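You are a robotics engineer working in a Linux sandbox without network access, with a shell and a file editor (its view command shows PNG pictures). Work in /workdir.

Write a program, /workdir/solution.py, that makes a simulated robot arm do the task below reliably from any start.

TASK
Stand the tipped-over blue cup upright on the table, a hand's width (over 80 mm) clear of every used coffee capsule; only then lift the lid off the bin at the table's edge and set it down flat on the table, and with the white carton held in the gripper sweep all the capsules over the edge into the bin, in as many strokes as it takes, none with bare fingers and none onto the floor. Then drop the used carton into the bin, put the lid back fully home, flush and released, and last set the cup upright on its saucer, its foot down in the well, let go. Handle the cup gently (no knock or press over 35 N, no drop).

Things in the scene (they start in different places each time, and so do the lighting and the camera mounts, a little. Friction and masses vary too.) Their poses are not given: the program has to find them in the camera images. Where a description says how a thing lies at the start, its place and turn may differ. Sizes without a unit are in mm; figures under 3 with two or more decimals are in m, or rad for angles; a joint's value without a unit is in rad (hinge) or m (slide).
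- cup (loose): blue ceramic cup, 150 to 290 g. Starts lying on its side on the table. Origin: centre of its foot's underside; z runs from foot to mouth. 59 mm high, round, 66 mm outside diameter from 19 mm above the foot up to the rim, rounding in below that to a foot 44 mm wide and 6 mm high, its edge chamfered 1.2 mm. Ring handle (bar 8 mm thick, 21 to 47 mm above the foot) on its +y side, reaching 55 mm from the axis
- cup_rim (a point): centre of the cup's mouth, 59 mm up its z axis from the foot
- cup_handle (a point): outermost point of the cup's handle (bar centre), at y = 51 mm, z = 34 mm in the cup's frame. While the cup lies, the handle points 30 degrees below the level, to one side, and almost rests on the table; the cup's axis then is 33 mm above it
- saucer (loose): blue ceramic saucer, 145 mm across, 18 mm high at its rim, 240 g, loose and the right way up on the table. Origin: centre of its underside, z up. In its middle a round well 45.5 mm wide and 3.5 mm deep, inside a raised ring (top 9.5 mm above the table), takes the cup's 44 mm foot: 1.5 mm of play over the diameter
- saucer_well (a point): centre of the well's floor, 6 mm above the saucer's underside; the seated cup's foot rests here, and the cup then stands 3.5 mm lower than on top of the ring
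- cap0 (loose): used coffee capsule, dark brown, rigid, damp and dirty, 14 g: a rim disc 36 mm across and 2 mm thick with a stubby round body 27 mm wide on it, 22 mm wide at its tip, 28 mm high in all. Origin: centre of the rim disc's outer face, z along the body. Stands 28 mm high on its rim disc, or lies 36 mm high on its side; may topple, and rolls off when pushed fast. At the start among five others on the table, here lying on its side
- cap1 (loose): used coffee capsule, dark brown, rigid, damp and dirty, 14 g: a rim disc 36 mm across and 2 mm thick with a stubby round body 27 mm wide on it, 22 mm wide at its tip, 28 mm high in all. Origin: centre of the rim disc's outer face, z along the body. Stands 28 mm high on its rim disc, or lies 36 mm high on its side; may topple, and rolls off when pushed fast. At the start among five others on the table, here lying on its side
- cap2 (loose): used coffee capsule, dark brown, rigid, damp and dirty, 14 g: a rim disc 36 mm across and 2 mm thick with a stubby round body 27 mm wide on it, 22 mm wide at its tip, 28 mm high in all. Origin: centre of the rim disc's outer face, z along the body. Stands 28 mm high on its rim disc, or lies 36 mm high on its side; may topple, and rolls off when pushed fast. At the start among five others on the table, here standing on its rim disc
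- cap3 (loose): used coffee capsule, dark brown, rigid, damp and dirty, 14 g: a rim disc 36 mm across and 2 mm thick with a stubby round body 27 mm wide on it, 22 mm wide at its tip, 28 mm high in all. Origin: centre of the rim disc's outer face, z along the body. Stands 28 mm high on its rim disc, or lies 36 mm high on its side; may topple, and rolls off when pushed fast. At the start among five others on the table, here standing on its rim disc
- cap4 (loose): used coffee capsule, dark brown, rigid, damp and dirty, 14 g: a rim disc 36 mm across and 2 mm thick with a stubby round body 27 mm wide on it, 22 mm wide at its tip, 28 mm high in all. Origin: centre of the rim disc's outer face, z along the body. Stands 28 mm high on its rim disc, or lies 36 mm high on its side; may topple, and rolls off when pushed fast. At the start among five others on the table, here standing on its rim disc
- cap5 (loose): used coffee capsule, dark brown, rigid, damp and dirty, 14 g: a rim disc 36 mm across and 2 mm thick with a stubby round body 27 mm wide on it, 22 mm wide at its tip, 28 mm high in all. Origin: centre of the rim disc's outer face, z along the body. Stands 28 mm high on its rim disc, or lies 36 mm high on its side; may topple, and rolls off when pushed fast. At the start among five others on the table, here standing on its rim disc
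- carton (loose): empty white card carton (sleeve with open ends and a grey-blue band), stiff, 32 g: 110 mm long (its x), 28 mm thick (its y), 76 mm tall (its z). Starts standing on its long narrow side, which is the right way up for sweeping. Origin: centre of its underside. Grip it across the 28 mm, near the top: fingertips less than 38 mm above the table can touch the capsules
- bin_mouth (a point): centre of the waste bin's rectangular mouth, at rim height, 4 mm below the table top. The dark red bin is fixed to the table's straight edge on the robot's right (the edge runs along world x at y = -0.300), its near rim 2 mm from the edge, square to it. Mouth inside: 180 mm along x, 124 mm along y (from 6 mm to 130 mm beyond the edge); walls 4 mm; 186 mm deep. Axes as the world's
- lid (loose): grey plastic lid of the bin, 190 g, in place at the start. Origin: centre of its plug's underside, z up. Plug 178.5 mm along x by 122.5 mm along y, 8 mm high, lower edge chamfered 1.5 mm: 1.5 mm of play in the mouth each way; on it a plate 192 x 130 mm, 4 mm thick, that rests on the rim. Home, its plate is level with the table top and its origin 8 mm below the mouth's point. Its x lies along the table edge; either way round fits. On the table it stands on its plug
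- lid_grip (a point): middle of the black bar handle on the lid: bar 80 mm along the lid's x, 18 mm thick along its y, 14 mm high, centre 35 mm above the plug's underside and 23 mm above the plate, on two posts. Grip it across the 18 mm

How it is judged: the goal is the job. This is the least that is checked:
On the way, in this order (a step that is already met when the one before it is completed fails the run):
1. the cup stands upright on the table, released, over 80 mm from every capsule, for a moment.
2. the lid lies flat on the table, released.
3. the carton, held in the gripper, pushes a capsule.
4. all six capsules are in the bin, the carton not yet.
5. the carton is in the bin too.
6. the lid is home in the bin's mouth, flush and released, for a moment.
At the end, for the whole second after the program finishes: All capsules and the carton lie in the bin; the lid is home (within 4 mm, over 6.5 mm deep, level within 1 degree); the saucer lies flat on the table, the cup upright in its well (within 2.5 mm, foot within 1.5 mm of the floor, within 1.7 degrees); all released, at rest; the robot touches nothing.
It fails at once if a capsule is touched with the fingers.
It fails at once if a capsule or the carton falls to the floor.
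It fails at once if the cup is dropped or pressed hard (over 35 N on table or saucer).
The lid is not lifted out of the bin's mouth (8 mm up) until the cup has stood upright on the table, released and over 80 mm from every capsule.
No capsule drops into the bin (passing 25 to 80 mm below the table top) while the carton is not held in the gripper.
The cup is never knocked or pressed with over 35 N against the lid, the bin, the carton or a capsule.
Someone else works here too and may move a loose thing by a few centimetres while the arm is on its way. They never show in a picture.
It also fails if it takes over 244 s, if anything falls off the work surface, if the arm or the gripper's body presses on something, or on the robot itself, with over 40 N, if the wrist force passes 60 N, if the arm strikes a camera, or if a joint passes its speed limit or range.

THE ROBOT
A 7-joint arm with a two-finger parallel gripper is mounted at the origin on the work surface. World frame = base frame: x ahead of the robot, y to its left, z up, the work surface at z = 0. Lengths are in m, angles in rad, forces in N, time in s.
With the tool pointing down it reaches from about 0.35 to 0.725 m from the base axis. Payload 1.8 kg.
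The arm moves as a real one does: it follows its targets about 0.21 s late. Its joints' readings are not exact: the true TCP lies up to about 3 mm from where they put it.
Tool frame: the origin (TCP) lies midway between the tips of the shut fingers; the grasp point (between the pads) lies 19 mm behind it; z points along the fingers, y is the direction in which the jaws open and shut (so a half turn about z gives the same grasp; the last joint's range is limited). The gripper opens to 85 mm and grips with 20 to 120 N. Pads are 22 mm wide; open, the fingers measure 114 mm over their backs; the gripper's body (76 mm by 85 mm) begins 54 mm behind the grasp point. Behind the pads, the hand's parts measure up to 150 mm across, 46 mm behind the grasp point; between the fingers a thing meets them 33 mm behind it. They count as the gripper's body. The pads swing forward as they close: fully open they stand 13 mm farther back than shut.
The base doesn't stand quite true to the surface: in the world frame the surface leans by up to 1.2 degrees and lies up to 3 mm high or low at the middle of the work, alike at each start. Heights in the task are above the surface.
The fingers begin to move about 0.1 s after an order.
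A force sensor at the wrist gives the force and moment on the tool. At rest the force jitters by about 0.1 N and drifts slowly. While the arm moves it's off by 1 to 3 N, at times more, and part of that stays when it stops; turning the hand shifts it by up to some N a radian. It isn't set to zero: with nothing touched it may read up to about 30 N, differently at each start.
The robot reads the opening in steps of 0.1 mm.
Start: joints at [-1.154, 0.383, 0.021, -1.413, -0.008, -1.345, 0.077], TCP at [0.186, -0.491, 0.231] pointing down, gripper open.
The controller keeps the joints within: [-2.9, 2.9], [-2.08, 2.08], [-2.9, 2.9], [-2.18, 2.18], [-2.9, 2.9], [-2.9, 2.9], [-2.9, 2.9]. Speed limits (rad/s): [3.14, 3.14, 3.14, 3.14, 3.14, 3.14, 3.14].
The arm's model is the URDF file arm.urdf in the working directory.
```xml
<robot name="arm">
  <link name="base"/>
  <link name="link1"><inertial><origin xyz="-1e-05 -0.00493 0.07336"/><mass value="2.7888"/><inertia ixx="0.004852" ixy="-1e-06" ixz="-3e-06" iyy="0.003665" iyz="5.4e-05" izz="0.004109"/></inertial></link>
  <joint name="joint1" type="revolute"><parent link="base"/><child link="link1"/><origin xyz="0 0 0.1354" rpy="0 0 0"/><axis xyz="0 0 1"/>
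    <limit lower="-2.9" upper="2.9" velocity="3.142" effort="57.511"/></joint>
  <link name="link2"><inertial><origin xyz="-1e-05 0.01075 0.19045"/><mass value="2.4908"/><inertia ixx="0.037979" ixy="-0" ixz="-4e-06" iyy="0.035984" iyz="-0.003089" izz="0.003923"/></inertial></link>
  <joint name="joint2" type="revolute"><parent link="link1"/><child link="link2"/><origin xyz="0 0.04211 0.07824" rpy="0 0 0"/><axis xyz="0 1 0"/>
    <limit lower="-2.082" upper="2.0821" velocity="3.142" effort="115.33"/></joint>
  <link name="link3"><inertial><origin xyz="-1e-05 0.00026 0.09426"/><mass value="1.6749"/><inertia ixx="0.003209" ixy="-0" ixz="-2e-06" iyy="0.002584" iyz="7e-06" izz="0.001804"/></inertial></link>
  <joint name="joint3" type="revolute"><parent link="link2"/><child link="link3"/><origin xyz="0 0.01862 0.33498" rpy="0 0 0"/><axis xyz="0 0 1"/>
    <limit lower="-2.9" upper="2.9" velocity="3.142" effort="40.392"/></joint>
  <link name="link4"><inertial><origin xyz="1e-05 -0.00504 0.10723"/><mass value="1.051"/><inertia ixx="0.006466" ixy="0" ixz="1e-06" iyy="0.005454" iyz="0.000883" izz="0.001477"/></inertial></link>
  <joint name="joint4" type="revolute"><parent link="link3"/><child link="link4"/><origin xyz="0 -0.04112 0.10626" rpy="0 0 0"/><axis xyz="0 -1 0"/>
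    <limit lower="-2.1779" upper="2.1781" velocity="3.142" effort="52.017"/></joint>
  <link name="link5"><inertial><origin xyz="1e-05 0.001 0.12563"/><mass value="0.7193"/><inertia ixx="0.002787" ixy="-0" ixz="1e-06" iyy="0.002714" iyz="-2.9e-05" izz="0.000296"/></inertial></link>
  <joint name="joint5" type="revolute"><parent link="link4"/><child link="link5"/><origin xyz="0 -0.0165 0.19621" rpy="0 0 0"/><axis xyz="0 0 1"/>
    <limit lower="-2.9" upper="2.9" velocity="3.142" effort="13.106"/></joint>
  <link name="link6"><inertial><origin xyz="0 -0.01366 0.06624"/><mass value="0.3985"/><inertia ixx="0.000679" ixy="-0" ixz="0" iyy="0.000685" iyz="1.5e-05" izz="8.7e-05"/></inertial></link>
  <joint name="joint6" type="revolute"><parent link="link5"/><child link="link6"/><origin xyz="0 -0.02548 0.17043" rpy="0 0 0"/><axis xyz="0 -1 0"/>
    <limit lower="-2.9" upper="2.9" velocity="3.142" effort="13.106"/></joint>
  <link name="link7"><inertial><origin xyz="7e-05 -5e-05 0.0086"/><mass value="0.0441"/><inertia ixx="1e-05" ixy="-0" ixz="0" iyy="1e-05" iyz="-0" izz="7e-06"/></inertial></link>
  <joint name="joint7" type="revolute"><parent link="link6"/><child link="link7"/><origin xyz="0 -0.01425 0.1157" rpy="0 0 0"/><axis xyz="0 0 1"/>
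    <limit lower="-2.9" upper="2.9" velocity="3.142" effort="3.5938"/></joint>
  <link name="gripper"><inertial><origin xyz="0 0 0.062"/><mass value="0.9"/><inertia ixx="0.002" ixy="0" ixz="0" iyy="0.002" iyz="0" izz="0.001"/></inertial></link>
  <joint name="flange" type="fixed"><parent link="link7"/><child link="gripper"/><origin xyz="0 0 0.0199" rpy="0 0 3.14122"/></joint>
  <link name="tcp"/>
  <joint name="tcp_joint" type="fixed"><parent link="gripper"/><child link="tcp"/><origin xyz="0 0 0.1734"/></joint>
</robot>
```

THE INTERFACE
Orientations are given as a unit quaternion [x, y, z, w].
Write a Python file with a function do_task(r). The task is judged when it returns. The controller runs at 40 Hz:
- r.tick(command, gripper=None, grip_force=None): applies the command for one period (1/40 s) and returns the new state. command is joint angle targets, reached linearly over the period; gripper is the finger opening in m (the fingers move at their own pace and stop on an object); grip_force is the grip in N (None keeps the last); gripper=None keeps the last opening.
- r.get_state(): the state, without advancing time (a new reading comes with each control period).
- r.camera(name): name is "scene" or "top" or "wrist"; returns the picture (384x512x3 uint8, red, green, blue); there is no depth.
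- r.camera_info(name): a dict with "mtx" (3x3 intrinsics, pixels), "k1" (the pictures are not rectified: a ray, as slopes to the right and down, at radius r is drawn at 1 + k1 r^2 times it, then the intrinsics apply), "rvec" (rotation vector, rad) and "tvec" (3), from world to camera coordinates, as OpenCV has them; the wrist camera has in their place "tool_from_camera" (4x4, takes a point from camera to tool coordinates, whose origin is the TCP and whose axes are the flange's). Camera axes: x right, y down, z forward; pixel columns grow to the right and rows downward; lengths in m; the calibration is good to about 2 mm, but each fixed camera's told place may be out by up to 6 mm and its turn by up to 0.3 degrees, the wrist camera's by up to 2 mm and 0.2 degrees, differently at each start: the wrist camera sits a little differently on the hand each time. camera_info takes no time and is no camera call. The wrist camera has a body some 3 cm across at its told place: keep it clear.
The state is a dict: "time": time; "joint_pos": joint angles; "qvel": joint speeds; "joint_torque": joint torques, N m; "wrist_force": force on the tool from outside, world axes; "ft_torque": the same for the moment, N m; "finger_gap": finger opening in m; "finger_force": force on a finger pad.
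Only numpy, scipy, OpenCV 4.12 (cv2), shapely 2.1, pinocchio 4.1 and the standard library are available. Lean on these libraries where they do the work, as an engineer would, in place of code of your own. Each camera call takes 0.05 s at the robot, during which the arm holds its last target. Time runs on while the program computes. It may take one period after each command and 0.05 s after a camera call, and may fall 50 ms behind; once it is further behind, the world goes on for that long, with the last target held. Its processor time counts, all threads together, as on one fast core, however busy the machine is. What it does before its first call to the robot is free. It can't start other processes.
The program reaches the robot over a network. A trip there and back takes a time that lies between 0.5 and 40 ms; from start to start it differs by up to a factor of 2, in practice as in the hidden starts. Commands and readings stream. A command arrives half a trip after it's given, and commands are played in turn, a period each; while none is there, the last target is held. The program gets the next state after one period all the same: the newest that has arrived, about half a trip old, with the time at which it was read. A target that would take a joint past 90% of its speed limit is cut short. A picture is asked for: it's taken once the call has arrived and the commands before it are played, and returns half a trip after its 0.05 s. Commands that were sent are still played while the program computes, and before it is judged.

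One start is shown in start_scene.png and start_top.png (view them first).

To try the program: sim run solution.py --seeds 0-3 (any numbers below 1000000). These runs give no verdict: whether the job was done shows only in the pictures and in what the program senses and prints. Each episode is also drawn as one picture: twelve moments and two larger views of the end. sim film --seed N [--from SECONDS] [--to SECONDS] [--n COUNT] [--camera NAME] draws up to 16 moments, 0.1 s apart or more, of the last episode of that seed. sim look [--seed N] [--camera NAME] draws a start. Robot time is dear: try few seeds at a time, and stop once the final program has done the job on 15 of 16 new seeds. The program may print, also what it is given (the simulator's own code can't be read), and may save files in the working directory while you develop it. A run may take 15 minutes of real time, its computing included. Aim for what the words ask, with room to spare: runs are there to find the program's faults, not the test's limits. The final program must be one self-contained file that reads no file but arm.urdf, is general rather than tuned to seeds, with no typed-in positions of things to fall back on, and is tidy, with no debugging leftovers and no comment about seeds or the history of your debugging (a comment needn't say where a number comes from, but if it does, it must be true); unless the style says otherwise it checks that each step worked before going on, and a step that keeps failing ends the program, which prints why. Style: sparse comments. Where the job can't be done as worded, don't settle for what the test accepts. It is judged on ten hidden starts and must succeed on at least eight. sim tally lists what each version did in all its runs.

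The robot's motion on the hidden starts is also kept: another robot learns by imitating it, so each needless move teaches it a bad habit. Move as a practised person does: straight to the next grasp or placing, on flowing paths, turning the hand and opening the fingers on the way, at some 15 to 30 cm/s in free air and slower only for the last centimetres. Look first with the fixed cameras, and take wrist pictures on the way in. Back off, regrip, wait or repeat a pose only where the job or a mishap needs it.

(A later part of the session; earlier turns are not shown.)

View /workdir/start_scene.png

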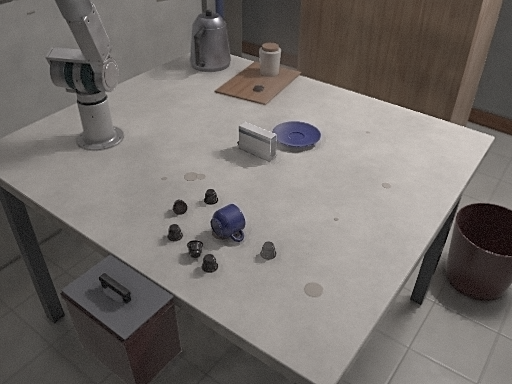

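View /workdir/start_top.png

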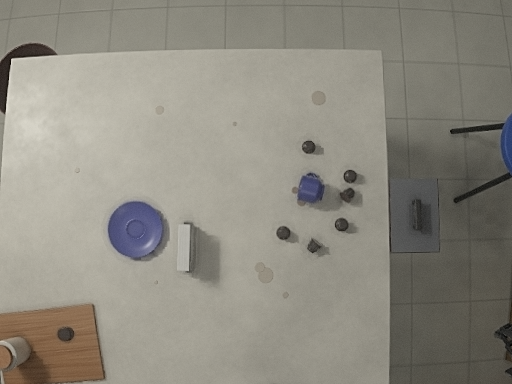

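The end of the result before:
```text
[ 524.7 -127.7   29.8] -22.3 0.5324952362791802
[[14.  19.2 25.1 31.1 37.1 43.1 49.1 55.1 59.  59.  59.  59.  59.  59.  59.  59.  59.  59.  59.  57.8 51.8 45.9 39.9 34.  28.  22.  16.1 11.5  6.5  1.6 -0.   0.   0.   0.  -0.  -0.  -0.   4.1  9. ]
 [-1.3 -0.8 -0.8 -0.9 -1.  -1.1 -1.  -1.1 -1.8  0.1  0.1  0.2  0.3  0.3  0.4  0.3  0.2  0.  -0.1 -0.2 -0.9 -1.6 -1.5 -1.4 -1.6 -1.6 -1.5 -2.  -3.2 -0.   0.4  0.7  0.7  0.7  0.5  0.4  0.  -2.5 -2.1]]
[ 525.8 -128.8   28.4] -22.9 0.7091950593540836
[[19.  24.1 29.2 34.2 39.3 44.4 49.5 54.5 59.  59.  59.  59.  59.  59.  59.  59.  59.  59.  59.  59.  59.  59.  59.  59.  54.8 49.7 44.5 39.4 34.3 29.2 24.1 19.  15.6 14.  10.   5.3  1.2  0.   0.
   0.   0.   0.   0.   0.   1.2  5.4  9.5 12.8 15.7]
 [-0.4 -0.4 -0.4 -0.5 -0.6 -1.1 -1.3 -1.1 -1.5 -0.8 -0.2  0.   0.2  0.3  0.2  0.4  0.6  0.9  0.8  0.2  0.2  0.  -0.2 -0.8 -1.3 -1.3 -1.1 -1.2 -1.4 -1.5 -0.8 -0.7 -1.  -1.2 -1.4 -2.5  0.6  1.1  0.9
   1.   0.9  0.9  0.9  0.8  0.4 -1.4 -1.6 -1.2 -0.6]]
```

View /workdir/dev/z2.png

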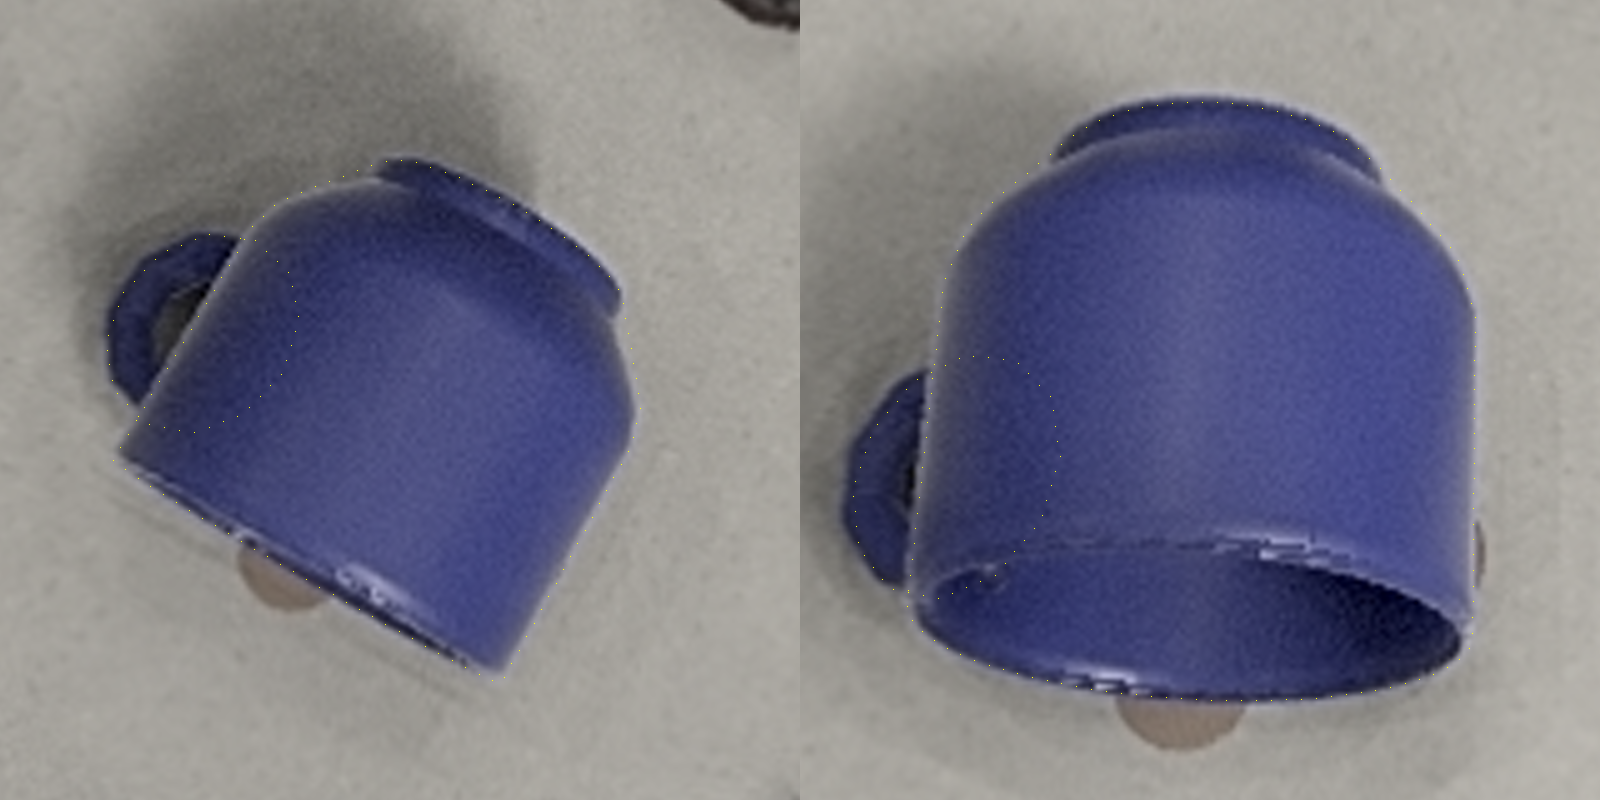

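```bash
cd /workdir; python3 - <<'E'
s=open("dev/p1_head.py").read()
s=s.replace('CUP_BODY = lathe([(0.0208, 0), (0.022, 0.0012), (0.0285, 0.0095), (0.0317, 0.014), (CUP_R, 0.019), (CUP_R, CUP_H)])',
'''# The glaze mirrors the table at the cup's flanks, so it looks 0.8 mm slimmer all round than it is.
CUP_BODY = lathe([(0.0208, 0), (0.022, 0.0012), (0.0275, 0.0100), (0.0308, 0.0145), (0.0322, 0.019), (0.0322, CUP_H)])''')
s=s.replace("LID_BAR = block(BAR_L, BAR_W, BAR_Z - BAR_H / 2 + 0.002, BAR_Z + BAR_H / 2 - 0.002)","LID_BAR = block(BAR_L - 0.001, BAR_W - 0.0005, BAR_Z - BAR_H / 2 + 0.002, BAR_Z + BAR_H / 2 - 0.002)")
open("dev/p1_head.py","w").write(s)
s=open("dev/p2_vision.py").read()
s=s.replace("for scale in span * np.array([1, 0.5, 0.25, 0.2]):","for scale in np.maximum(span * np.array([1, 0.5, 0.3, 0.2]), 1.0):").replace("< 1.2)","< 1.5)")
s=s.replace("return pose if match > 0.55 else None","return pose if match > 0.45 else None")
s=s.replace("track(view, LID_PARTS, LID_RECTANGLES, guess, 0.75)","track(view, LID_PARTS, LID_RECTANGLES, guess, 0.6)")
a=s.index("def find_capsules")
s=s[:a]+'''def find_capsules(view, centre, radius):
    """Capsule-sized dark patches in a square about a centre: x, y and brightness over the table's, darkest first."""
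    step = 0.002
    half = round(radius / step)
    plane = shift(*centre, 0.014)
    grey = cv2.GaussianBlur(view.from_above(view.grey, plane, half, step), (3, 3), 0)
    usable = view.from_above(view.clear & (1 - cv2.dilate(view.blue_mask, disc(2))), plane, half, step) > 0
    usable[centre[1] + step * np.arange(-half, half + 1) < EDGE_Y + 0.005] = False
    table = cv2.morphologyEx(np.where(usable, grey, 0), cv2.MORPH_CLOSE, np.ones((35, 35), np.uint8))
    kernel = disc(0.014 / step).astype(np.float32)
    total, seen = (cv2.filter2D(image.astype(np.float32), -1, kernel / kernel.sum(), borderType=cv2.BORDER_CONSTANT)
                   for image in (usable * np.clip(grey / np.maximum(table, 1), 0.35, 1), usable))
    shade = cv2.GaussianBlur(np.where(seen > 0.3, total / np.maximum(seen, 0.3) + 0.05 * (1 - seen), 1), (5, 5), 0)
    found = []
    while len(found) < 2 * CAPSULE_COUNT:
        darkest, _, cell, _ = cv2.minMaxLoc(shade)
        if darkest > 0.66:
            break
        found.append(np.r_[centre + step * (np.array(cell) - half), darkest])
        cv2.circle(shade, cell, round(0.027 / step), 1, -1)
    return np.reshape(found, (-1, 3))


def find_clutter(top):
    """Points of the table that something strongly coloured or very dark covers."""
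    step, half = 0.008, 70
    plane = shift(np.mean(REACH), EDGE_Y + 0.02 + half * step)
    red, green, blue = (top.from_above(c, plane, half, step) for c in top.rgb)
    grey = (red + green + blue) / 3
    odd = (np.abs(red - blue) > 0.4 * grey) | (grey < 0.4 * np.median(grey))
    odd = cv2.morphologyEx(odd.astype(np.uint8), cv2.MORPH_OPEN, np.ones((3, 3), np.uint8))
    rows, columns = np.nonzero(cv2.morphologyEx(odd, cv2.MORPH_GRADIENT, disc(1)) & odd)
    return plane[:2, 3] + step * (np.c_[columns, rows] - half)


'''
open("dev/p2_vision.py","w").write(s)
E
cat > dev/p3_arm.py <<'E'
# ---------------------------------------------------------------- arm

FAST, APPROACH, CLOSE_IN, TOUCH, SWEEP = 0.28, 0.16, 0.08, 0.014, 0.075
TURN_RATE = 1.4
JOINT_LIMITS = np.array([2.9, 2.08, 2.9, 2.18, 2.9, 2.9, 2.9]) - 0.02
FULLY_OPEN = 0.085

# A pose to pass, the speed on the way there, and how far before and after it the corner is rounded.
Way = namedtuple("Way", "pose speed blend", defaults=(FAST, 0.0))


class Kinematics:
    def __init__(self):
        self.model = pin.buildModelFromUrdf("arm.urdf")
        self.data = self.model.createData()
        self.tcp = self.model.getFrameId("tcp")

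    def forward(self, q):
        pin.framesForwardKinematics(self.model, self.data, q)
        return TABLE_FROM_BASE @ self.data.oMf[self.tcp].homogeneous

    def joint_points(self, q):
        pin.forwardKinematics(self.model, self.data, q)
        return apply(TABLE_FROM_BASE, np.array([joint.translation for joint in self.data.oMi]))

    def inverse(self, pose, q, iterations=2):
        """Joint angles near q for a pose; the spare freedom draws the elbow upright."""
        goal = pin.SE3(BASE_FROM_TABLE @ pose)
        for _ in range(iterations):
            jacobian = pin.computeFrameJacobian(self.model, self.data, q, self.tcp, pin.LOCAL)
            error = pin.log6(self.data.oMf[self.tcp].actInv(goal)).vector
            drift = np.zeros(7)
            drift[2] = -0.06 * q[2]
            wanted = np.linalg.solve(jacobian @ jacobian.T + 1e-5 * np.eye(6), error - jacobian @ drift)
            q = np.clip(q + drift + jacobian.T @ wanted, -JOINT_LIMITS, JOINT_LIMITS)
        return q

    def travel(self, poses, q):
        """Joint travel needed to pass through poses from q; infinite if a joint comes near its limit."""
        total = np.zeros(7)
        for start, end in zip(poses, poses[1:]):
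            for share in np.linspace(0, 1, 7)[1:]:
                previous, q = q, self.inverse(between(start, end, share), q)
                total += np.abs(q - previous)
                if np.any(np.abs(q) > JOINT_LIMITS - 0.08):
                    return np.inf
            if distance(self.forward(q), end) > 0.005:
                return np.inf
        return np.linalg.norm(total)


class Arm:
    """Leads a target pose along rounded paths, smooths the joint commands, and reads the sensors."""
    SMOOTHING = np.hanning(13)[1:-1] / np.hanning(13).sum()

    def __init__(self, robot):
        self.robot, self.kinematics = robot, Kinematics()
        self.state = robot.get_state()
        self.q = np.array(self.state["joint_pos"])
        self.target = self.kinematics.forward(self.q)
        self.recent = deque([self.q] * len(self.SMOOTHING), maxlen=len(self.SMOOTHING))
        self.forces = deque([self.state["wrist_force"]], maxlen=8)
        self.path = deque()
        self.opening, self.grip_force = FULLY_OPEN, 30.0
        self.lenses, self.mounts = {}, {}
        for name in ("top", "scene", "wrist"):
            info = robot.camera_info(name)
            self.lenses[name] = Lens(info)
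            if name == "wrist":
                self.mounts[name] = np.array(info["tool_from_camera"])
            else:
                self.mounts[name] = TABLE_FROM_BASE @ inv(shift(*info["tvec"]) @ turn(*info["rvec"]))

    @property
    def pose(self):
        return self.kinematics.forward(np.array(self.state["joint_pos"]))

    def plan(self, *ways):
        self.path.clear()
        previous = self.target
        for way, following in zip(ways, (*ways[1:], None)):
            if following is None or not way.blend:
                self.path.append(way)
            else:
                entry = between(way.pose, previous, min(1.0, way.blend / (distance(way.pose, previous) + 1e-6)))
                leave = between(way.pose, following.pose,
                                min(0.5 if following.blend else 0.8,
                                    way.blend / (distance(way.pose, following.pose) + 1e-6)))
                for u in np.linspace(0, 1, 8):
                    pose = between(between(entry, way.pose, u), between(way.pose, leave, u), u)
                    self.path.append(Way(pose, way.speed + u * (following.speed - way.speed)))
            previous = self.path[-1].pose

    def advance(self):
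        left = DT
        while self.path and left > 0:
            pose, speed, _ = self.path[0]
            needed = max(distance(self.target, pose) / speed,
                         np.linalg.norm(rotation_between(self.target, pose)) / TURN_RATE)
            self.target = self.path.popleft().pose if needed <= left else between(self.target, pose, left / needed)
            left -= needed
        self.q = self.kinematics.inverse(self.target, self.q)
        self.recent.append(self.q)

    def step(self):
        self.advance()
        self.state = self.robot.tick(self.SMOOTHING @ np.array(self.recent), self.opening, self.grip_force)
        self.forces.append(self.state["wrist_force"])
        if np.linalg.norm(self.forces[-1] - self.forces[0]) > 22:
            self.halt()
            raise Failure("the hand ran into something")

    def run(self, until=lambda: False):
        while self.path and not until():
            self.step()

    def wait(self, seconds):
        for _ in range(round(seconds / DT)):
            self.step()

    def arrive(self, tolerance=0.002):
        """Finish the path and let the arm catch up with its target."""
        self.run()
        for _ in range(60):
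            if distance(self.pose, self.target) < tolerance:
                return
            self.step()
        raise Failure("the arm does not reach its target")

    def halt(self, pose=None):
        self.path.clear()
        self.target = self.pose if pose is None else pose
        self.q = self.kinematics.inverse(self.target, self.q, 4)
        self.recent.extend([self.q] * len(self.recent))

    def touch_down(self, lead, goal, margin, force):
        """Follow the lead, then sink onto a goal, feeling for contact from `margin` above it.

        Returns the height over the goal at which the load came to rest.
        """
        self.plan(*lead, Way(raised(goal, margin + 0.012), APPROACH), Way(raised(goal, margin + 0.003), 0.04),
                  Way(raised(goal, -0.009), TOUCH))
        self.run(lambda: len(self.path) == 1 and self.pose[2, 3] < goal[2, 3] + margin)
        unloaded = np.mean(list(self.forces)[-4:], axis=0)

        def touching():
            return (self.forces[-1][2] + self.forces[-2][2]) / 2 - unloaded[2] > force

        self.run(touching)
        if not touching():
            raise Failure("nothing is there to set the load on")
        height = self.pose[2, 3] - goal[2, 3]
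        self.halt(raised(goal, height - 0.0002))
        return height

    def start_grip(self, force):
        self.opening, self.grip_force = 0.0, force
        self.step()

    def finish_grip(self, width):
        """Wait for the fingers to stop; tell whether they hold something of this width."""
        gaps = deque(maxlen=4)
        for _ in range(80):
            self.step()
            gaps.append(self.state["finger_gap"])
            if len(gaps) == 4 and np.ptp(gaps) < 0.0003 and (self.state["finger_force"] > 8 or gaps[-1] < 0.003):
                break
        return self.holds(width)

    def holds(self, width):
        return abs(self.state["finger_gap"] - width) < 0.004

    def start_release(self, opening):
        self.opening = opening
        self.step()

    def finish_release(self, width):
        for _ in range(60):
            if self.state["finger_gap"] > width + 0.008:
                return
            self.step()
        raise Failure("the fingers do not open")

    def look(self, name):
        """Take a picture, with the arm itself masked out."""
        before = self.state
        picture = self.robot.camera(name)
        self.state = after = self.robot.get_state()
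        share = np.clip(1 - 0.05 / max(after["time"] - before["time"], 0.05), 0, 1)
        q = (1 - share) * np.array(before["joint_pos"]) + share * np.array(after["joint_pos"])
        tool = self.kinematics.forward(q)
        view = self.lenses[name].view(picture, tool @ self.mounts[name] if name == "wrist" else self.mounts[name])
        half = before["finger_gap"] / 2
        tip = -0.013 * (2 * half / FULLY_OPEN) ** 2.5
        for side in (-1, 1):
            pad = box((-0.012, 0.012), side * np.array([half, half + 0.014]), (tip - 0.04, tip))
            links = box((-0.02, 0.02), side * np.array([half - 0.006, half + 0.034]), (-0.085, tip - 0.038))
            for part in (pad, links):
                view.cover(apply(tool, part), 7 if name == "wrist" else 2)
        if name != "wrist":
            view.cover(apply(tool, box((-0.04, 0.095), (-0.045, 0.045), (-0.18, -0.07))), 2)
            joints = self.kinematics.joint_points(q)
            for a, b in zip(joints[2:], joints[3:]):
                view.cover(np.vstack([end + block(0.12, 0.12, -0.05, 0.05) for end in (a, b)]), 2)
        return view


E
cat > dev/p4_plan.py <<'E'
# ---------------------------------------------------------------- planning

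# A carton stroke: heading off the -y direction, the middle of the pushing face at both ends, the capsules it moves.
Stroke = namedtuple("Stroke", "heading start end moved")
Obstacle = namedtuple("Obstacle", "shape height")


def footprint(pose, points):
    return shapely.multipoints(apply(pose, points)[:, :2]).convex_hull


def reachable_grid(step=0.015):
    x, y = np.meshgrid(np.arange(0.1, REACH[1], step), np.arange(EDGE_Y + 0.1, REACH[1], step))
    radius = np.hypot(x, y)
    return np.c_[x.ravel(), y.ravel()][((radius > REACH[0] + 0.02) & (radius < REACH[1] - 0.02)).ravel()]


def shortfall(shapes, obstacle, gap):
    return np.maximum(0, gap - shapely.distance(shapes, obstacle))


def choose_lid_spot(home, sweep_zone, obstacles):
    """A free place for the lid, near the bin and out of the way of the strokes."""
    places, best = reachable_grid(0.02), []
    for yaw in np.radians([-30, 0, 30, 60, 90]):
        corners = apply(turn(z=yaw), block(PLATE_L, PLATE_W, 0))[[0, 1, 3, 2], :2]
        plates = shapely.polygons(places[:, None] + corners)
        crowding = shortfall(plates, sweep_zone, 0.02) + sum(shortfall(plates, o.shape, 0.045) for o in obstacles)
        on_table = places[:, 1] + corners[:, 1].min() > EDGE_Y + 0.03
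        cost = np.linalg.norm(places - home[:2, 3], axis=1) + 0.04 * abs(yaw) + 30 * crowding + 10 * ~on_table
        best.append((cost.min(), flat(*places[cost.argmin()], 0, yaw)))
    return min(best, key=lambda b: b[0])[1]


def cup_spots(cup, saucer, capsules, sweep_zone, obstacles):
    """Free places for the cup, well clear of the capsules, the handiest first."""
    places = reachable_grid()
    points = shapely.points(places)
    free = shapely.distance(points, shapely.multipoints(capsules)) > 0.055 + 0.08 + CAPSULE_R + 0.03
    free &= shapely.distance(points, sweep_zone) > 0.06
    for obstacle in obstacles:
        free &= shapely.distance(points, obstacle.shape) > (0.095 if obstacle.height > 0.05 else 0.075)
    places = places[free]
    cost = 2 * np.linalg.norm(places - cup[:2, 3], axis=1) + np.linalg.norm(places - saucer[:2, 3], axis=1)
    spots = []
    for place in places[np.argsort(cost)]:
        if all(np.linalg.norm(place - other) > 0.04 for other in spots):
            spots.append(place)
    return spots


# Spheres (x, y, z, radius) in the tool frame that wrap the open hand, the wrist and the camera.
HAND = np.array([(0, y, z, 0.02) for y, z in ((-0.046, -0.022), (0.046, -0.022), (-0.057, -0.062), (0.057, -0.062))]
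                + [(0, 0, z, 0.047) for z in (-0.10, -0.135, -0.17, -0.21, -0.25)] + [(0.076, 0.006, -0.143, 0.028)])


def hand_clearance(pose, obstacles):
    centres = apply(pose, HAND[:, :3])
    points = shapely.points(centres[:, :2])
    return min(np.min(np.hypot(shapely.distance(points, o.shape), np.maximum(centres[:, 2] - o.height, 0)) - HAND[:, 3])
               for o in obstacles)


def lying_grasp(cup, obstacles):
    """Across the cup from its mouth's side, leaning so that a quarter turn leaves the hand above the table."""
    axis = cup[:3, 2]
    middle = apply(cup, UP * 0.040)
    frame = hand_down(*middle, np.arctan2(-axis[1], -axis[0]))
    roll = np.radians(7) * -np.sign(frame[:3, 1] @ cup[:3, 1])
    grasps = [frame @ turn(x=roll) @ turn(y=np.radians(lean)) @ shift(z=0.015) for lean in (40, 36, 32)]
    return next((g for g in grasps if hand_clearance(g, obstacles) > 0.015), grasps[-1])


def spread_out(offsets):
    """Where capsules at these offsets along the carton end up once they have jostled into one row."""
    offsets = sorted(offsets)
    for _ in range(6):
        for i in range(len(offsets) - 1):
            overlap = max(0.0, offsets[i] + 2 * CAPSULE_R - offsets[i + 1]) / 2
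            offsets[i] -= overlap
            offsets[i + 1] += overlap
    return offsets


def lanes(capsules, heading):
    """The ways of setting the carton down behind up to three capsules: (lane, face position, capsules, offsets)."""
    across = capsules @ (np.cos(heading), np.sin(heading))
    along = capsules @ (np.sin(heading), -np.cos(heading))
    order = [(i, across[i], along[i]) for i in np.argsort(-along)]
    for lane in np.arange(across.min() - 0.036, across.max() + 0.04, 0.006):
        swath = [(i, s - lane, t) for i, s, t in order if abs(s - lane) < CARTON_L / 2 + CAPSULE_R + 0.008]
        for count in range(1, min(3, len(swath)) + 1):
            face = swath[count - 1][2] - CAPSULE_R - 0.014
            if count == len(swath) or swath[count][2] < face - CARTON_W - CAPSULE_R - 0.012:
                yield lane, face, [c[0] for c in swath[:count]], [c[1] for c in swath[:count]]


def rate_stroke(heading, lane, offsets, mouth_x):
    """The worth of pushing capsules over the edge along a lane, and where the face has to stop. None if unsafe."""
    sin, cos = np.sin(heading), np.cos(heading)
    row = spread_out(offsets)
    firm = sum(abs(s) < 0.040 for s in row)
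    stray = max(abs((lane + s - sin * y) / cos - mouth_x)
                for s in (row[0], row[-1]) for y in (EDGE_Y, EDGE_Y - 0.03))
    if not firm or stray > MOUTH_L / 2 - 0.032:
        return None
    reach = min(max(map(abs, row)), 0.045)
    worth = firm - 1.5 * (len(row) - firm) - 0.4 * (reach / 0.04) ** 2 - 0.4 * (stray / 0.058) ** 2 - 0.3 * heading ** 2
    return worth, max(((lane + s) * sin - EDGE_Y + 0.02) / cos for s in (row[0] - 0.02, row[-1] + 0.02))


def rate_gathering(heading, lane, face, offsets, mouth_x):
    """The same for a stroke along the edge that brings a single capsule in front of the bin."""
    sin, cos = np.sin(heading), np.cos(heading)
    across = lane + offsets[0]
    along = (mouth_x - across * cos) / sin
    if len(offsets) > 1 or abs(offsets[0]) > 0.036 or along < face + 0.06:
        return None
    if across * sin - along * cos < EDGE_Y + 0.02:
        return None
    return -5 - 10 * abs(offsets[0]) - abs(abs(heading) - np.pi / 2), along - CAPSULE_R


def plan_stroke(capsules, mouth_x, obstacles):
    """The stroke that delivers most capsules safely; failing that, one that gathers a stray."""
    for headings in (range(-56, 57, 7), (-100, -90, -75, 75, 90, 100)):
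        options = []
        for heading in np.radians(headings):
            for lane, face, moved, offsets in lanes(capsules, heading):
                rating = (rate_stroke(heading, lane, offsets, mouth_x) if abs(heading) < 1
                          else rate_gathering(heading, lane, face, offsets, mouth_x))
                if rating:
                    options.append((*rating, heading, lane, face, moved))
        for _, stop, heading, lane, face, moved in sorted(options, key=lambda o: -o[0]):
            frame = turn(z=heading)
            start, end = apply(frame, np.array([(lane, -face, 0), (lane, -stop, 0)]))[:, :2]
            swept = footprint(frame, box(lane + np.array([-0.063, 0.063]), (CARTON_W - face, -stop), (0,)))
            if (all(REACH[0] < np.linalg.norm(p) < REACH[1] + 0.03 for p in (start, end))
                    and all(swept.distance(o.shape) > 0.012 for o in obstacles)):
                return Stroke(heading, start, end, moved)
    raise Failure("no safe stroke reaches the remaining capsules")


E
cat > dev/p5_task.py <<'E'
# ---------------------------------------------------------------- the job

ATTEMPTS = 3
LYING_SHAPES = [lying_cup(0, 0, yaw, side) for yaw in np.radians(range(0, 360, 15)) for side in (1, -1)]
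STANDING_SHAPES = [turn(z=yaw) for yaw in np.radians(range(0, 360, 20))]
CARTON_GRIP_Z, LID_GRIP_Z, CUP_GRIP_Z = 0.052, 0.020, 0.024
SWEEP_GAP = 0.003


def top_grasp(thing, height, yaw_offset=0.0):
    """Straight down on a thing, with the camera on the side away from the base."""
    yaw = nearest_turn(yaw_of(thing) + yaw_offset, bearing(thing) / 2)
    return hand_down(*thing[:2, 3], height, yaw)


def require(thing, name):
    if thing is None:
        raise Failure(f"the {name} cannot be found")
    return thing


class Job:
    def __init__(self, robot):
        self.arm = Arm(robot)
        top, scene = self.arm.look("top"), self.arm.look("scene")
        self.cup = require(locate_cup([top, scene], LYING_SHAPES), "cup")
        self.saucer = require(locate_saucer(top), "saucer")
        self.carton = require(find_carton(top), "carton")
        self.lid = require(find_lid_on_bin(top), "lid")
        self.home = self.lid
        top.cover(apply(self.carton, block(CARTON_L + 0.02, CARTON_W + 0.02, 0, CARTON_H)))
        found = find_capsules(top, self.cup[:2, 3], 0.25)[:CAPSULE_COUNT]
        if len(found) < CAPSULE_COUNT:
            raise Failure(f"only {len(found)} capsules can be seen")
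        self.capsules, self.capsule_shade = found[:, :2], found[:, 2].max() + 0.09
        clutter = shapely.points(find_clutter(top))
        known = shapely.union_all([o.shape for o in self.obstacles("cup", "saucer", "carton", "capsules")])
        self.clutter = shapely.multipoints(clutter[shapely.distance(clutter, known) > 0.03])

    def obstacles(self, *names):
        makers = {
            "cup": lambda: Obstacle(footprint(self.cup, np.vstack([CUP_BODY[::4], CUP_HANDLE])), 2 * CUP_R),
            "saucer": lambda: Obstacle(footprint(self.saucer, SAUCER_RIM[::5]), SAUCER_H),
            "carton": lambda: Obstacle(footprint(self.carton, CARTON_TOP), CARTON_H),
            "lid": lambda: Obstacle(footprint(self.lid, LID_PLATE), BAR_Z + BAR_H / 2),
            "capsules": lambda: Obstacle(shapely.multipoints(self.capsules).buffer(CAPSULE_R, 2), 2 * CAPSULE_R),
            "clutter": lambda: Obstacle(self.clutter, 0.2)}
        return [o for o in (makers[name]() for name in names) if not o.shape.is_empty]

    def sweep_zone(self):
        mouth = [(self.home[0, 3] + side * MOUTH_L / 4, EDGE_Y) for side in (-1, 1)]
        return shapely.multipoints(np.vstack([self.capsules, mouth])).convex_hull.buffer(0.075, 3)

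    def carry_over(self, goal, hang, radius, names):
        """Ways up, across and down to above a goal for a load that hangs below the TCP and reaches out by a radius."""
        start = self.arm.target
        line = shapely.LineString([start[:2, 3], goal[:2, 3]])
        tallest = max([o.height for o in self.obstacles(*names) if o.shape.distance(line) < radius + 0.03] + [0.03])
        level = min(tallest, CARTON_H) + hang + 0.035
        return [Way(at_height(start, level), APPROACH + 0.04, 0.045), Way(at_height(goal, level), FAST, 0.045)]

    def update_capsules(self, top, expected):
        """Look for the capsules; those expected where the arm hides the table are taken to be still there."""
        for pose, points in ((self.carton, CARTON_BODY), (self.lid, LID_PLATE), (self.lid, LID_BAR)):
            top.cover(apply(pose, points), 3)
        found = find_capsules(top, np.array([self.home[0, 3] + 0.03, EDGE_Y + 0.25]), 0.29)
        found = found[found[:, 2] < self.capsule_shade][:CAPSULE_COUNT, :2]
        found = found[~shapely.dwithin(shapely.points(found), self.clutter, 0.04)]
        pixels = np.round(top.project(np.c_[expected, np.full(len(expected), 0.014)])).astype(int)
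        hidden = [c for c, (u, v) in zip(expected, pixels)
                  if not top.clear[v, u] and not np.any(np.linalg.norm(found - c, axis=1) < 0.025)]
        self.capsules = np.vstack([found, *hidden])

    def reach(self, name, locate, grasp_for, clear, lead, direction=UP):
        """Go to grasp a thing, correcting from wrist pictures on the way in. Returns the thing's pose.

        `clear` is how far before the grasp the fingers are still clear of it.
        """
        arm, thing = self.arm, getattr(self, name)

        def ways():
            grasp = grasp_for(thing)
            return [Way(shift(*direction * (clear + 0.075)) @ grasp, FAST, 0.06),
                    Way(shift(*direction * clear) @ grasp, APPROACH), Way(grasp, CLOSE_IN)]

        arm.plan(*lead, *ways())
        arm.run(lambda: len(arm.path) <= 2)
        for _ in range(2 * ATTEMPTS):
            seen = locate(arm.look("wrist"), thing)
            last = len(arm.path) <= 1
            if seen is None and last:
                arm.plan(ways()[0])
                arm.arrive(0.01)
                arm.plan(*ways()[1:])
                continue
            moved = 0.0 if seen is None else distance(grasp_for(seen), grasp_for(thing))
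            thing = thing if seen is None else seen
            if last and moved < 0.005:
                setattr(self, name, thing)
                arm.plan(ways()[2])
                arm.arrive(0.003)
                return thing
            arm.plan(*ways()[1:])
            arm.run(lambda: len(arm.path) <= 1)
        raise Failure(f"the wrist camera cannot fix the {name}")

    def rise(self, level=0.13):
        """The first way of a move with an empty hand: up and out of whatever it was at."""
        target = self.arm.target
        return [] if target[2, 3] > level - 0.02 else [Way(at_height(target, level), APPROACH + 0.04, 0.05)]

    def let_go(self, width, opening):
        self.arm.start_release(opening)
        self.arm.finish_release(width)

    # -------- cup

    def locate_lying_cup(self, view, guess):
        yaw = np.arctan2(guess[1, 2], guess[0, 2])
        side = np.sign(np.cross(guess[:3, 2], guess[:3, 1])[2])
        shapes = [lying_cup(0, 0, yaw + change, side) for change in np.radians([-24, -12, 0, 12, 24])]
        shapes += [lying_cup(0, 0, yaw + change, s) for change, s in ((0, -side), (np.pi, side), (np.pi, -side))]
        return locate_cup([view], shapes, apply(guess, UP * CUP_H / 2)[:2])

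    def plan_standing(self, in_hand):
        """Where, and turned how, to stand the cup so that the arm gets there easily and the hand has room."""
        arm, zone = self.arm, self.sweep_zone()
        fixed = self.obstacles("saucer", "carton", "clutter")
        lid_spot = Obstacle(footprint(choose_lid_spot(self.home, zone, fixed), LID_PLATE), PLATE_Z)
        around = fixed + self.obstacles("capsules")
        start = arm.target
        unturned = np.arctan2(*(start[:3, 1] * (1, 1, 0))[1::-1]) - np.arctan2(*inv(in_hand)[1::-1, 1])
        for spot in cup_spots(self.cup, self.saucer, self.capsules, zone, fixed + [lid_spot])[:12]:
            options = []
            for change in np.radians(range(-100, 101, 25)):
                goal = flat(*spot, 0, unturned + change) @ inv(in_hand)
                if min(hand_clearance(goal @ shift(z=-back), around) for back in (0, 0.04)) > 0.025:
                    route = [start, at_height(goal, 0.15), goal]
                    options.append((arm.kinematics.travel(route, arm.q) + 0.3 * abs(change), goal))
            cost, goal = min(options, key=lambda o: o[0], default=(np.inf, None))
            if cost < 4.5:
                return goal
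        raise Failure("there is no free place to stand the cup")

    def stand_cup(self):
        arm = self.arm
        around = self.obstacles("carton", "clutter")
        for _ in range(ATTEMPTS):
            arm.opening = FULLY_OPEN
            direction = UP - 0.5 * lying_grasp(self.cup, around)[:3, 2]
            self.reach("cup", self.locate_lying_cup, lambda cup: lying_grasp(cup, around), 0.045, self.rise(),
                       direction / np.linalg.norm(direction))
            arm.start_grip(30)
            in_hand = inv(arm.target) @ at_height(self.cup, CUP_R)
            goal = self.plan_standing(in_hand)
            if arm.finish_grip(2 * CUP_R):
                break
            self.let_go(0.07, FULLY_OPEN)
        else:
            raise Failure("the lying cup cannot be gripped")
        lead = self.carry_over(goal, 0.05, 0.15, ("carton", "capsules"))
        height = arm.touch_down(lead, goal, 0.005, 3.5)
        if not arm.holds(2 * CUP_R) or abs(height) > 0.005:
            raise Failure("the cup did not come down squarely on the table")
        self.cup = flat(*(goal @ in_hand)[:2, 3], 0, yaw_of(goal @ in_hand))
        self.let_go(2 * CUP_R, FULLY_OPEN)

    def locate_standing_cup(self, view, guess):
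        shapes = [turn(z=yaw_of(guess) + change) for change in np.radians([-30, -15, 0, 15, 30])]
        return locate_cup([view], shapes, guess[:2, 3])

    def check_cup_clear(self, top):
        cup = self.locate_standing_cup(top, self.cup)
        self.cup = require(cup, "standing cup")
        self.update_capsules(top, self.capsules)
        cup, capsules = self.obstacles("cup", "capsules")
        if cup.shape.distance(capsules.shape) < 0.08:
            raise Failure("the cup is not clear of the capsules")

    def seat_cup(self):
        arm = self.arm

        def grasp_for(cup):
            square = nearest_turn(yaw_of(cup) + np.pi / 2, bearing(cup))
            return hand_down(*cup[:2, 3], CUP_GRIP_Z, np.clip(bearing(cup), square - 0.6, square + 0.6))

        for _ in range(ATTEMPTS):
            arm.opening = FULLY_OPEN
            self.reach("cup", self.locate_standing_cup, grasp_for, 0.04, self.rise())
            arm.start_grip(30)
            if arm.finish_grip(2 * CUP_R):
                break
            self.let_go(0.07, FULLY_OPEN)
        else:
            raise Failure("the standing cup cannot be gripped")
        in_hand = self.measure_in_hand(at_height(self.cup, 0), CUP_PARTS, 1e-4)
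        hand_yaw = yaw_of(arm.target) + np.clip(bearing(self.saucer) - yaw_of(arm.target), -0.3, 0.3)

        def goal():
            hand = hand_down(0, 0, 0, hand_yaw)
            return shift(*np.r_[self.saucer[:2, 3], WELL_Z] - (hand @ in_hand)[:3, 3]) @ hand

        def look_at_saucer():
            view = arm.look("wrist")
            for part in (CUP_BODY, CUP_HANDLE):
                view.cover(apply(view.tool @ in_hand, part), 8)
            seen = locate_saucer(view, self.saucer[:2, 3])
            moved = np.inf if seen is None else distance(seen, self.saucer)
            self.saucer = self.saucer if seen is None else seen
            return moved

        arm.plan(Way(raised(arm.target, 0.08), APPROACH + 0.04, 0.05), Way(raised(goal(), 0.075), FAST, 0.04),
                 Way(raised(goal(), 0.025), CLOSE_IN))
        arm.run(lambda: len(arm.path) <= 5)
        look_at_saucer()
        for miss in [(0, 0), (0, 0), (0.002, 0), (0, 0.002), (-0.002, 0), (0, -0.002)]:
            for _ in range(ATTEMPTS):
                arm.plan(Way(raised(goal(), 0.025), CLOSE_IN))
                arm.run()
                if look_at_saucer() < 0.004:
                    break
            else:
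                raise Failure("the wrist camera cannot fix the saucer")
            if arm.touch_down([], shift(*miss) @ goal(), RING_Z - WELL_Z + 0.003, 4.0) < 0.0013:
                break
        else:
            raise Failure("the cup's foot does not go into the well")
        self.let_go(2 * CUP_R, FULLY_OPEN)
        arm.plan(Way(raised(arm.target, 0.09), APPROACH))
        arm.arrive()

    def measure_in_hand(self, thing, parts, yaw_sigma):
        """A thing's pose in the shut hand. The jaws have moved it sideways only, so only that is measured anew."""
        view = self.arm.look("wrist")
        before = inv(view.tool) @ thing
        seen, match = fit_outline(view, parts, thing, 0.002, yaw_sigma)
        after = inv(view.tool) @ seen
        after[[0, 2], 3] = before[[0, 2], 3]
        return after if abs(after[1, 3]) < 0.005 else shift(y=-before[1, 3]) @ before

    # -------- lid

    def grip_lid(self, level, lead, meanwhile=lambda: None):
        arm = self.arm
        for _ in range(ATTEMPTS):
            self.reach("lid", track_lid, lambda lid: top_grasp(lid, level + LID_GRIP_Z), 0.032, lead)
            arm.start_grip(50)
            meanwhile()
            if arm.finish_grip(BAR_W):
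                return self.measure_in_hand(at_height(self.lid, level), LID_PARTS, 0.2)
            self.let_go(BAR_W, 0.05)
            lead = []
        raise Failure("the lid cannot be gripped")

    def open_bin(self):
        arm = self.arm
        spot = None

        def survey():
            nonlocal spot
            correction = shift(*self.lid[:2, 3] - self.home[:2, 3])
            arm.mounts["top"] = correction @ arm.mounts["top"]
            self.home = at_height(self.lid, LID_HOME_Z)
            top = arm.look("top")
            self.carton = self.seen_again(track_carton, top, correction @ self.carton)
            self.saucer = self.seen_again(lambda view, saucer: locate_saucer(view, saucer[:2, 3]), top, self.saucer)
            self.check_cup_clear(top)
            spot = choose_lid_spot(self.home, self.sweep_zone(), self.obstacles("cup", "saucer", "carton", "clutter"))

        away = raised(arm.target @ shift(z=-0.055), 0.025)
        arm.plan(Way(away, APPROACH))
        arm.run(lambda: distance(arm.target, away) < 0.03)
        in_hand = self.grip_lid(LID_HOME_Z, [Way(away, APPROACH, 0.025), Way(at_height(away, 0.15), FAST, 0.06)], survey)
        goal = top_grasp(spot, LID_GRIP_Z)
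        lead = self.carry_over(goal, LID_GRIP_Z, 0.115, ("cup", "carton", "capsules"))
        height = arm.touch_down([Way(raised(arm.target, 0.012), 0.06), *lead], goal, 0.004, 4.0)
        if not arm.holds(BAR_W) or abs(height) > 0.003:
            raise Failure("the lid did not come down flat on the table")
        self.lid = flat(*(goal @ in_hand)[:2, 3], 0, yaw_of(goal @ in_hand))
        self.let_go(BAR_W, 0.06)

    @staticmethod
    def seen_again(locate, view, guess):
        seen = locate(view, guess)
        return guess if seen is None else seen

    def close_bin(self):
        arm = self.arm
        in_hand = self.grip_lid(0.0, self.rise())
        yaw = nearest_turn(yaw_of(self.home), yaw_of(in_hand * (1, 1, 1, 1)) * -1)
        goal = flat(*self.home[:3, 3], yaw) @ flat(*in_hand[:3, 3] * (1, -1, -1), -yaw_of(in_hand)).__class__(0) if False else None
        hand = hand_down(0, 0, 0, 0)
        held = hand @ in_hand
        held = flat(*held[:3, 3], yaw_of(held))
        goal = flat(*self.home[:3, 3], nearest_turn(yaw_of(self.home), yaw_of(held))) @ inv(held) @ hand
        lead = self.carry_over(goal, LID_GRIP_Z, 0.115, ("cup",))
        for miss in [(0, 0), (0.002, 0), (-0.002, 0), (0, 0.002), (0, -0.002), (0.004, 0), (-0.004, 0)]:
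            if arm.touch_down(lead, shift(*miss) @ goal, 0.011, 10.0) < 0.0012:
                break
            lead = []
        else:
            raise Failure("the lid does not go home")
        self.lid = self.home
        arm.start_release(0.05)
        top = arm.look("top")
        self.cup = self.seen_again(self.locate_standing_cup, top, self.cup)
        self.saucer = self.seen_again(lambda view, saucer: locate_saucer(view, saucer[:2, 3]), top, self.saucer)
        arm.finish_release(BAR_W)

    # -------- carton

    def sweep(self):
        arm = self.arm
        for _ in range(ATTEMPTS):
            self.reach("carton", track_carton, lambda carton: top_grasp(carton, CARTON_GRIP_Z), 0.034, self.rise(0.14))
            arm.start_grip(30)
            self.update_capsules(arm.look("top"), self.capsules)
            if arm.finish_grip(CARTON_W):
                break
            self.let_go(CARTON_W, 0.06)
        else:
            raise Failure("the carton cannot be gripped")

        def hand_for(face, heading, gap):
            return flat(*face, CARTON_GRIP_Z + gap, heading) @ shift(y=CARTON_W / 2) @ turn(x=np.pi)

        for _ in range(12):
            if not len(self.capsules):
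                return
            stroke = plan_stroke(self.capsules, self.home[0, 3], self.obstacles("cup", "saucer", "lid", "clutter"))
            start, end = (hand_for(face, stroke.heading, SWEEP_GAP) for face in (stroke.start, stroke.end))
            lead = self.carry_over(start, CARTON_GRIP_Z - 0.01, 0.06, ("cup", "lid", "capsules"))
            if abs(stroke.heading) < 1:
                away = [Way(end, SWEEP), Way(raised(end @ shift(y=0.025), 0.012), APPROACH, 0.015),
                        Way(raised(end @ shift(y=0.03), 0.05), APPROACH)]
            else:
                away = [Way(end, SWEEP), Way(raised(end @ shift(y=-0.01), 0.055), APPROACH, 0.02),
                        Way(hand_down(*self.home[:2, 3], 0.11, stroke.heading))]
            arm.plan(*lead, Way(raised(start, 0.015), APPROACH), Way(start, 0.06))
            arm.run()
            arm.wait(0.1)
            arm.plan(*away)
            arm.arrive(0.03)
            if not arm.holds(CARTON_W):
                raise Failure("the carton slipped out of the fingers")
            top = arm.look("top")
            self.carton = top.tool @ turn(x=np.pi) @ shift(z=-CARTON_GRIP_Z)
            self.update_capsules(top, np.delete(self.capsules, stroke.moved, axis=0))
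        raise Failure("capsules remain on the table")

    def drop_carton(self):
        arm = self.arm
        over = hand_down(*self.home[:2, 3], CARTON_GRIP_Z + 0.02, 0.0)
        arm.plan(Way(over, APPROACH, 0.01), Way(at_height(over, 0.02), APPROACH))
        arm.arrive(0.012)
        arm.start_release(0.055)
        self.lid = self.seen_again(track_lid, arm.look("top"), self.lid)
        arm.finish_release(CARTON_W)
        arm.wait(0.1)


def do_task(r):
    try:
        job = Job(r)
        job.stand_cup()
        job.open_bin()
        job.sweep()
        job.drop_carton()
        job.close_bin()
        job.seat_cup()
    except Failure as failure:
        print(f"Stopped: {failure}.")
E
python3 - <<'E'
s=open("/workdir/dev/p5_task.py").read()
s="\n".join(l for l in s.split("\n") if "if False else" not in l and "in_hand * (1, 1, 1, 1)" not in l)
open("/workdir/dev/p5_task.py","w").write(s)
s=open("/workdir/dev/p3_arm.py").read()
s=s.replace('        half = before["finger_gap"] / 2','        view.tool = tool\n        half = before["finger_gap"] / 2')
open("/workdir/dev/p3_arm.py","w").write(s)
E
cat > dev/rec.py <<'E'

# ---- development recorder
import pickle as _pk, time as _tm, traceback as _tb
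np.set_printoptions(linewidth=220,precision=1,suppress=True)
_task=do_task
_R=dict(ticks=[],views=[],ev=[])
def _f(p):
    if p is None: return "None"
    if isinstance(p,np.ndarray) and p.shape==(4,4): return f"{p[:3,3]*1000} {np.degrees(yaw_of(p)):.1f}"
    if isinstance(p,Stroke): return f"h={np.degrees(p.heading):.0f} {p.start*1000} {p.end*1000} {[int(i) for i in p.moved]}"
    if isinstance(p,np.ndarray): return str((p*1000).round().astype(int).tolist())
    if isinstance(p,float): return f"{p*1000:.2f}"
    return str(p)
class _Rob:
    def __init__(s,r): s.r=r;s.t=0
    def __getattr__(s,n): return getattr(s.r,n)
    def tick(s,q,g=None,f=None):
        st=s.r.tick(q,g,f);s.t=st["time"];_R["ticks"].append((q,st));return st
def do_task(r):
    rob=_Rob(r);G=globals();last={}
    def say(*a): _R["ev"].append((rob.t,len(_R["views"])-1," ".join(map(str,a))))
    def wrap(o,n,extra=None):
        f=o[n] if isinstance(o,dict) else getattr(o,n)
        def g(*a,**k):
            t=_tm.process_time();x=f(*a,**k);say(n,_f(x),f"({(_tm.process_time()-t)*1e3:.0f}ms)",extra(a,x) if extra else "");return x
        if isinstance(o,dict):o[n]=g
        else:setattr(o,n,g)
    ff=G["fit_outline"]
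    def fo(view,parts,*a,**k):
        x=ff(view,parts,*a,**k);last["m"]=round(float(x[1]),2);_R["views"][view.i]["fits"].append(([p.points for p in parts],x[0]));return x
    G["fit_outline"]=fo
    for n in("locate_cup","locate_saucer","track_lid","track_carton","find_carton","find_lid_on_bin"):wrap(G,n,lambda a,x:f"m={last.get('m')}")
    for n in("find_capsules","plan_stroke","choose_lid_spot"):wrap(G,n)
    wrap(Job,"plan_standing");wrap(Job,"measure_in_hand",lambda a,x:f"m={last.get('m')}")
    wrap(Arm,"touch_down",lambda a,x:f"dF={a[0].forces[-1]-a[0].forces[0]}");wrap(Arm,"finish_grip",lambda a,x:f"gap={a[0].state['finger_gap']*1000:.1f} f={a[0].state['finger_force']:.0f}")
    lk=Arm.look
    def look(s,n):
        v=lk(s,n);v.i=len(_R["views"]);_R["views"].append(dict(name=n,image=v.image,P=v.projection,clear=v.clear,tool=v.tool,t=s.state["time"],fits=[]));return v
    Arm.look=look
    try:_task(rob)
    except Exception:print(_tb.format_exc())
    name=f"data/run_{_R['views'][0]['P'][0,3]:.3f}.pkl";print(name)
    for t,i,e in _R["ev"]:print(f"{t:6.1f} v{i} {_R['views'][i]['name'][0]} {e}")
    _pk.dump(_R,open(name,"wb"))
E
cat > dev/build.sh <<'E'
cd /workdir; cat dev/p1_head.py dev/p2_vision.py dev/p3_arm.py dev/p4_plan.py dev/p5_task.py > solution.py; cat solution.py dev/rec.py > dev/run.py
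E
sh dev/build.sh; python3 dev/vt.py | cut -d' ' -f12-
cat > dev/offline.py <<'E'
import pickle,time,sys,glob
exec(open("solution.py").read())
np.set_printoptions(linewidth=200,precision=0,suppress=True)
class Fake:
    def __init__(s,d):s.d=d
    def get_state(s):return s.d["state"]
    def camera(s,n):return s.d[n][0]
    def camera_info(s,n):return s.d[n+"_info"]
for k in range(len(glob.glob("data/start*.pkl"))):
    j=Job(Fake(pickle.load(open(f"data/start{k}.pkl","rb"))));a=j.arm
    ar=j.obstacles("carton","clutter");g=lying_grasp(j.cup,ar)
    a.plan(Way(g))
    while a.path:a.advance()
    t=time.time();goal=j.plan_standing(inv(g)@j.cup);t=time.time()-t
    q0=a.q;a.plan(Way(at_height(goal,.15)),Way(goal))
    while a.path:a.advance()
    j.cup=goal@inv(g)@j.cup
    j.lid=choose_lid_spot(j.home,j.sweep_zone(),j.obstacles("cup","saucer","carton","clutter"))
    print(k,"lean",round(np.degrees(np.arccos(-g[2,2]))),"clr",round(hand_clearance(g,ar)*1e3),"cup",j.cup[:3,3]*1e3,"q",np.degrees(q0),np.degrees(a.q),round(t*1e3),"ms lid",j.lid[:2,3]*1e3,round(np.degrees(yaw_of(j.lid))),len(j.clutter.geoms))
    c=j.capsules;o=[]
    while len(c):
        t=time.time();s=plan_stroke(c,j.home[0,3],j.obstacles("cup","saucer","lid","clutter"));o.append((round(np.degrees(s.heading)),len(s.moved),round((time.time()-t)*1e3)));c=np.delete(c,s.moved,0)
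        if abs(s.heading)>1:break
    print("    ",o)
E
python3 dev/offline.py
```

```text
-367.1  -12. ] -0.0 cup [ 531.5 -126.    33. ] 67 sau [456.4 414.8  -0.8] -0.0 [272.4  27.  190.6  11.   24.2] [38.  38.3 38.3 38.4 39.  39.6 63.7]
-358.5  -12. ] 0.0 cup [603.5 -28.1  33. ] 105 sau [441.4 349.9  -0.9] 0.0 [150.4  17.5 164.6   9.3  22.1] [36.5 36.8 37.5 37.6 37.9 38.1 60.8 62.1 65.6]
 -12.] 0.0 cup [578.2 -84.8  33. ] 61 sau [428.2 305.6  -0.6] -0.0 [161.8  19.1 187.   11.9  23.9] [35.6 36.2 36.3 36.3 37.  41.6 56.9 59.6 61.1 62.8 64.7 65. ]
-368.2  -12. ] -0.0 cup [543.4  -9.1  32.9] 72 sau [537.7 373.4  -1.1] -0.0 [170.9  18.7 183.6  11.   25.8] [36.1 36.6 37.2 37.7 37.9 38.6 62.8 63.3]
-373.5  -12. ] 0.0 cup [ 578.9 -115.9   33. ] 88 sau [446.4 370.7  -0.7] 0.0 [167.4  20.5 183.6  10.7  24.9] [36.  36.2 37.1 37.2 37.7 42.4]
-366.5  -12. ] 0.0 cup [552.5  66.3  33. ] -98 sau [486.2 380.4  -1.3] -0.0 [169.   18.9 190.7  11.6  26.3] [35.8 35.8 35.8 36.6 37.6 38.1 54.4 55.6 57.9 60.4 63.1]
-372.1  -12. ] -0.0 cup [597.8 -17.9  33. ] 83 sau [475.4 381.4  -0.8] -0.0 [170.7  19.  182.8  10.7  24.9] [44.  44.2 44.9 45.5 47.8 49.1 56.8]
-371.5  -12. ] 0.0 cup [566.2 -82.5  33. ] 81 sau [430.7 305.8  -1. ] -0.0 [166.4  20.1 183.9  11.2  25. ] [35.7 35.7 35.8 36.2 37.1 40.2 53.4 65.1]
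 -12.] 0.0 cup [568.3  -9.1  32.9] 96 sau [468.9 332.1  -0.8] -0.0 [161.9  18.9 182.2  10.6  25.1] [35.9 36.  36.2 36.9 37.5 38.5 64.5]
-365.9  -12. ] 0.0 cup [617.  -63.1  33. ] 110 sau [398.8 288.   -0.8] -0.0 [167.8  21.4 201.6  11.9  26.3] [36.1 36.5 37.1 37.6 38.4 40.3 59.7 61.3 61.9]
Traceback (most recent call last):
  File "/workdir/dev/offline.py", line 14, in <module>
    t=time.time();goal=j.plan_standing(inv(g)@j.cup);t=time.time()-t
                       ~~~~~~~~~~~~~~~^^^^^^^^^^^^^^
  File "<string>", line 940, in plan_standing
Failure: there is no free place to stand the cup
```

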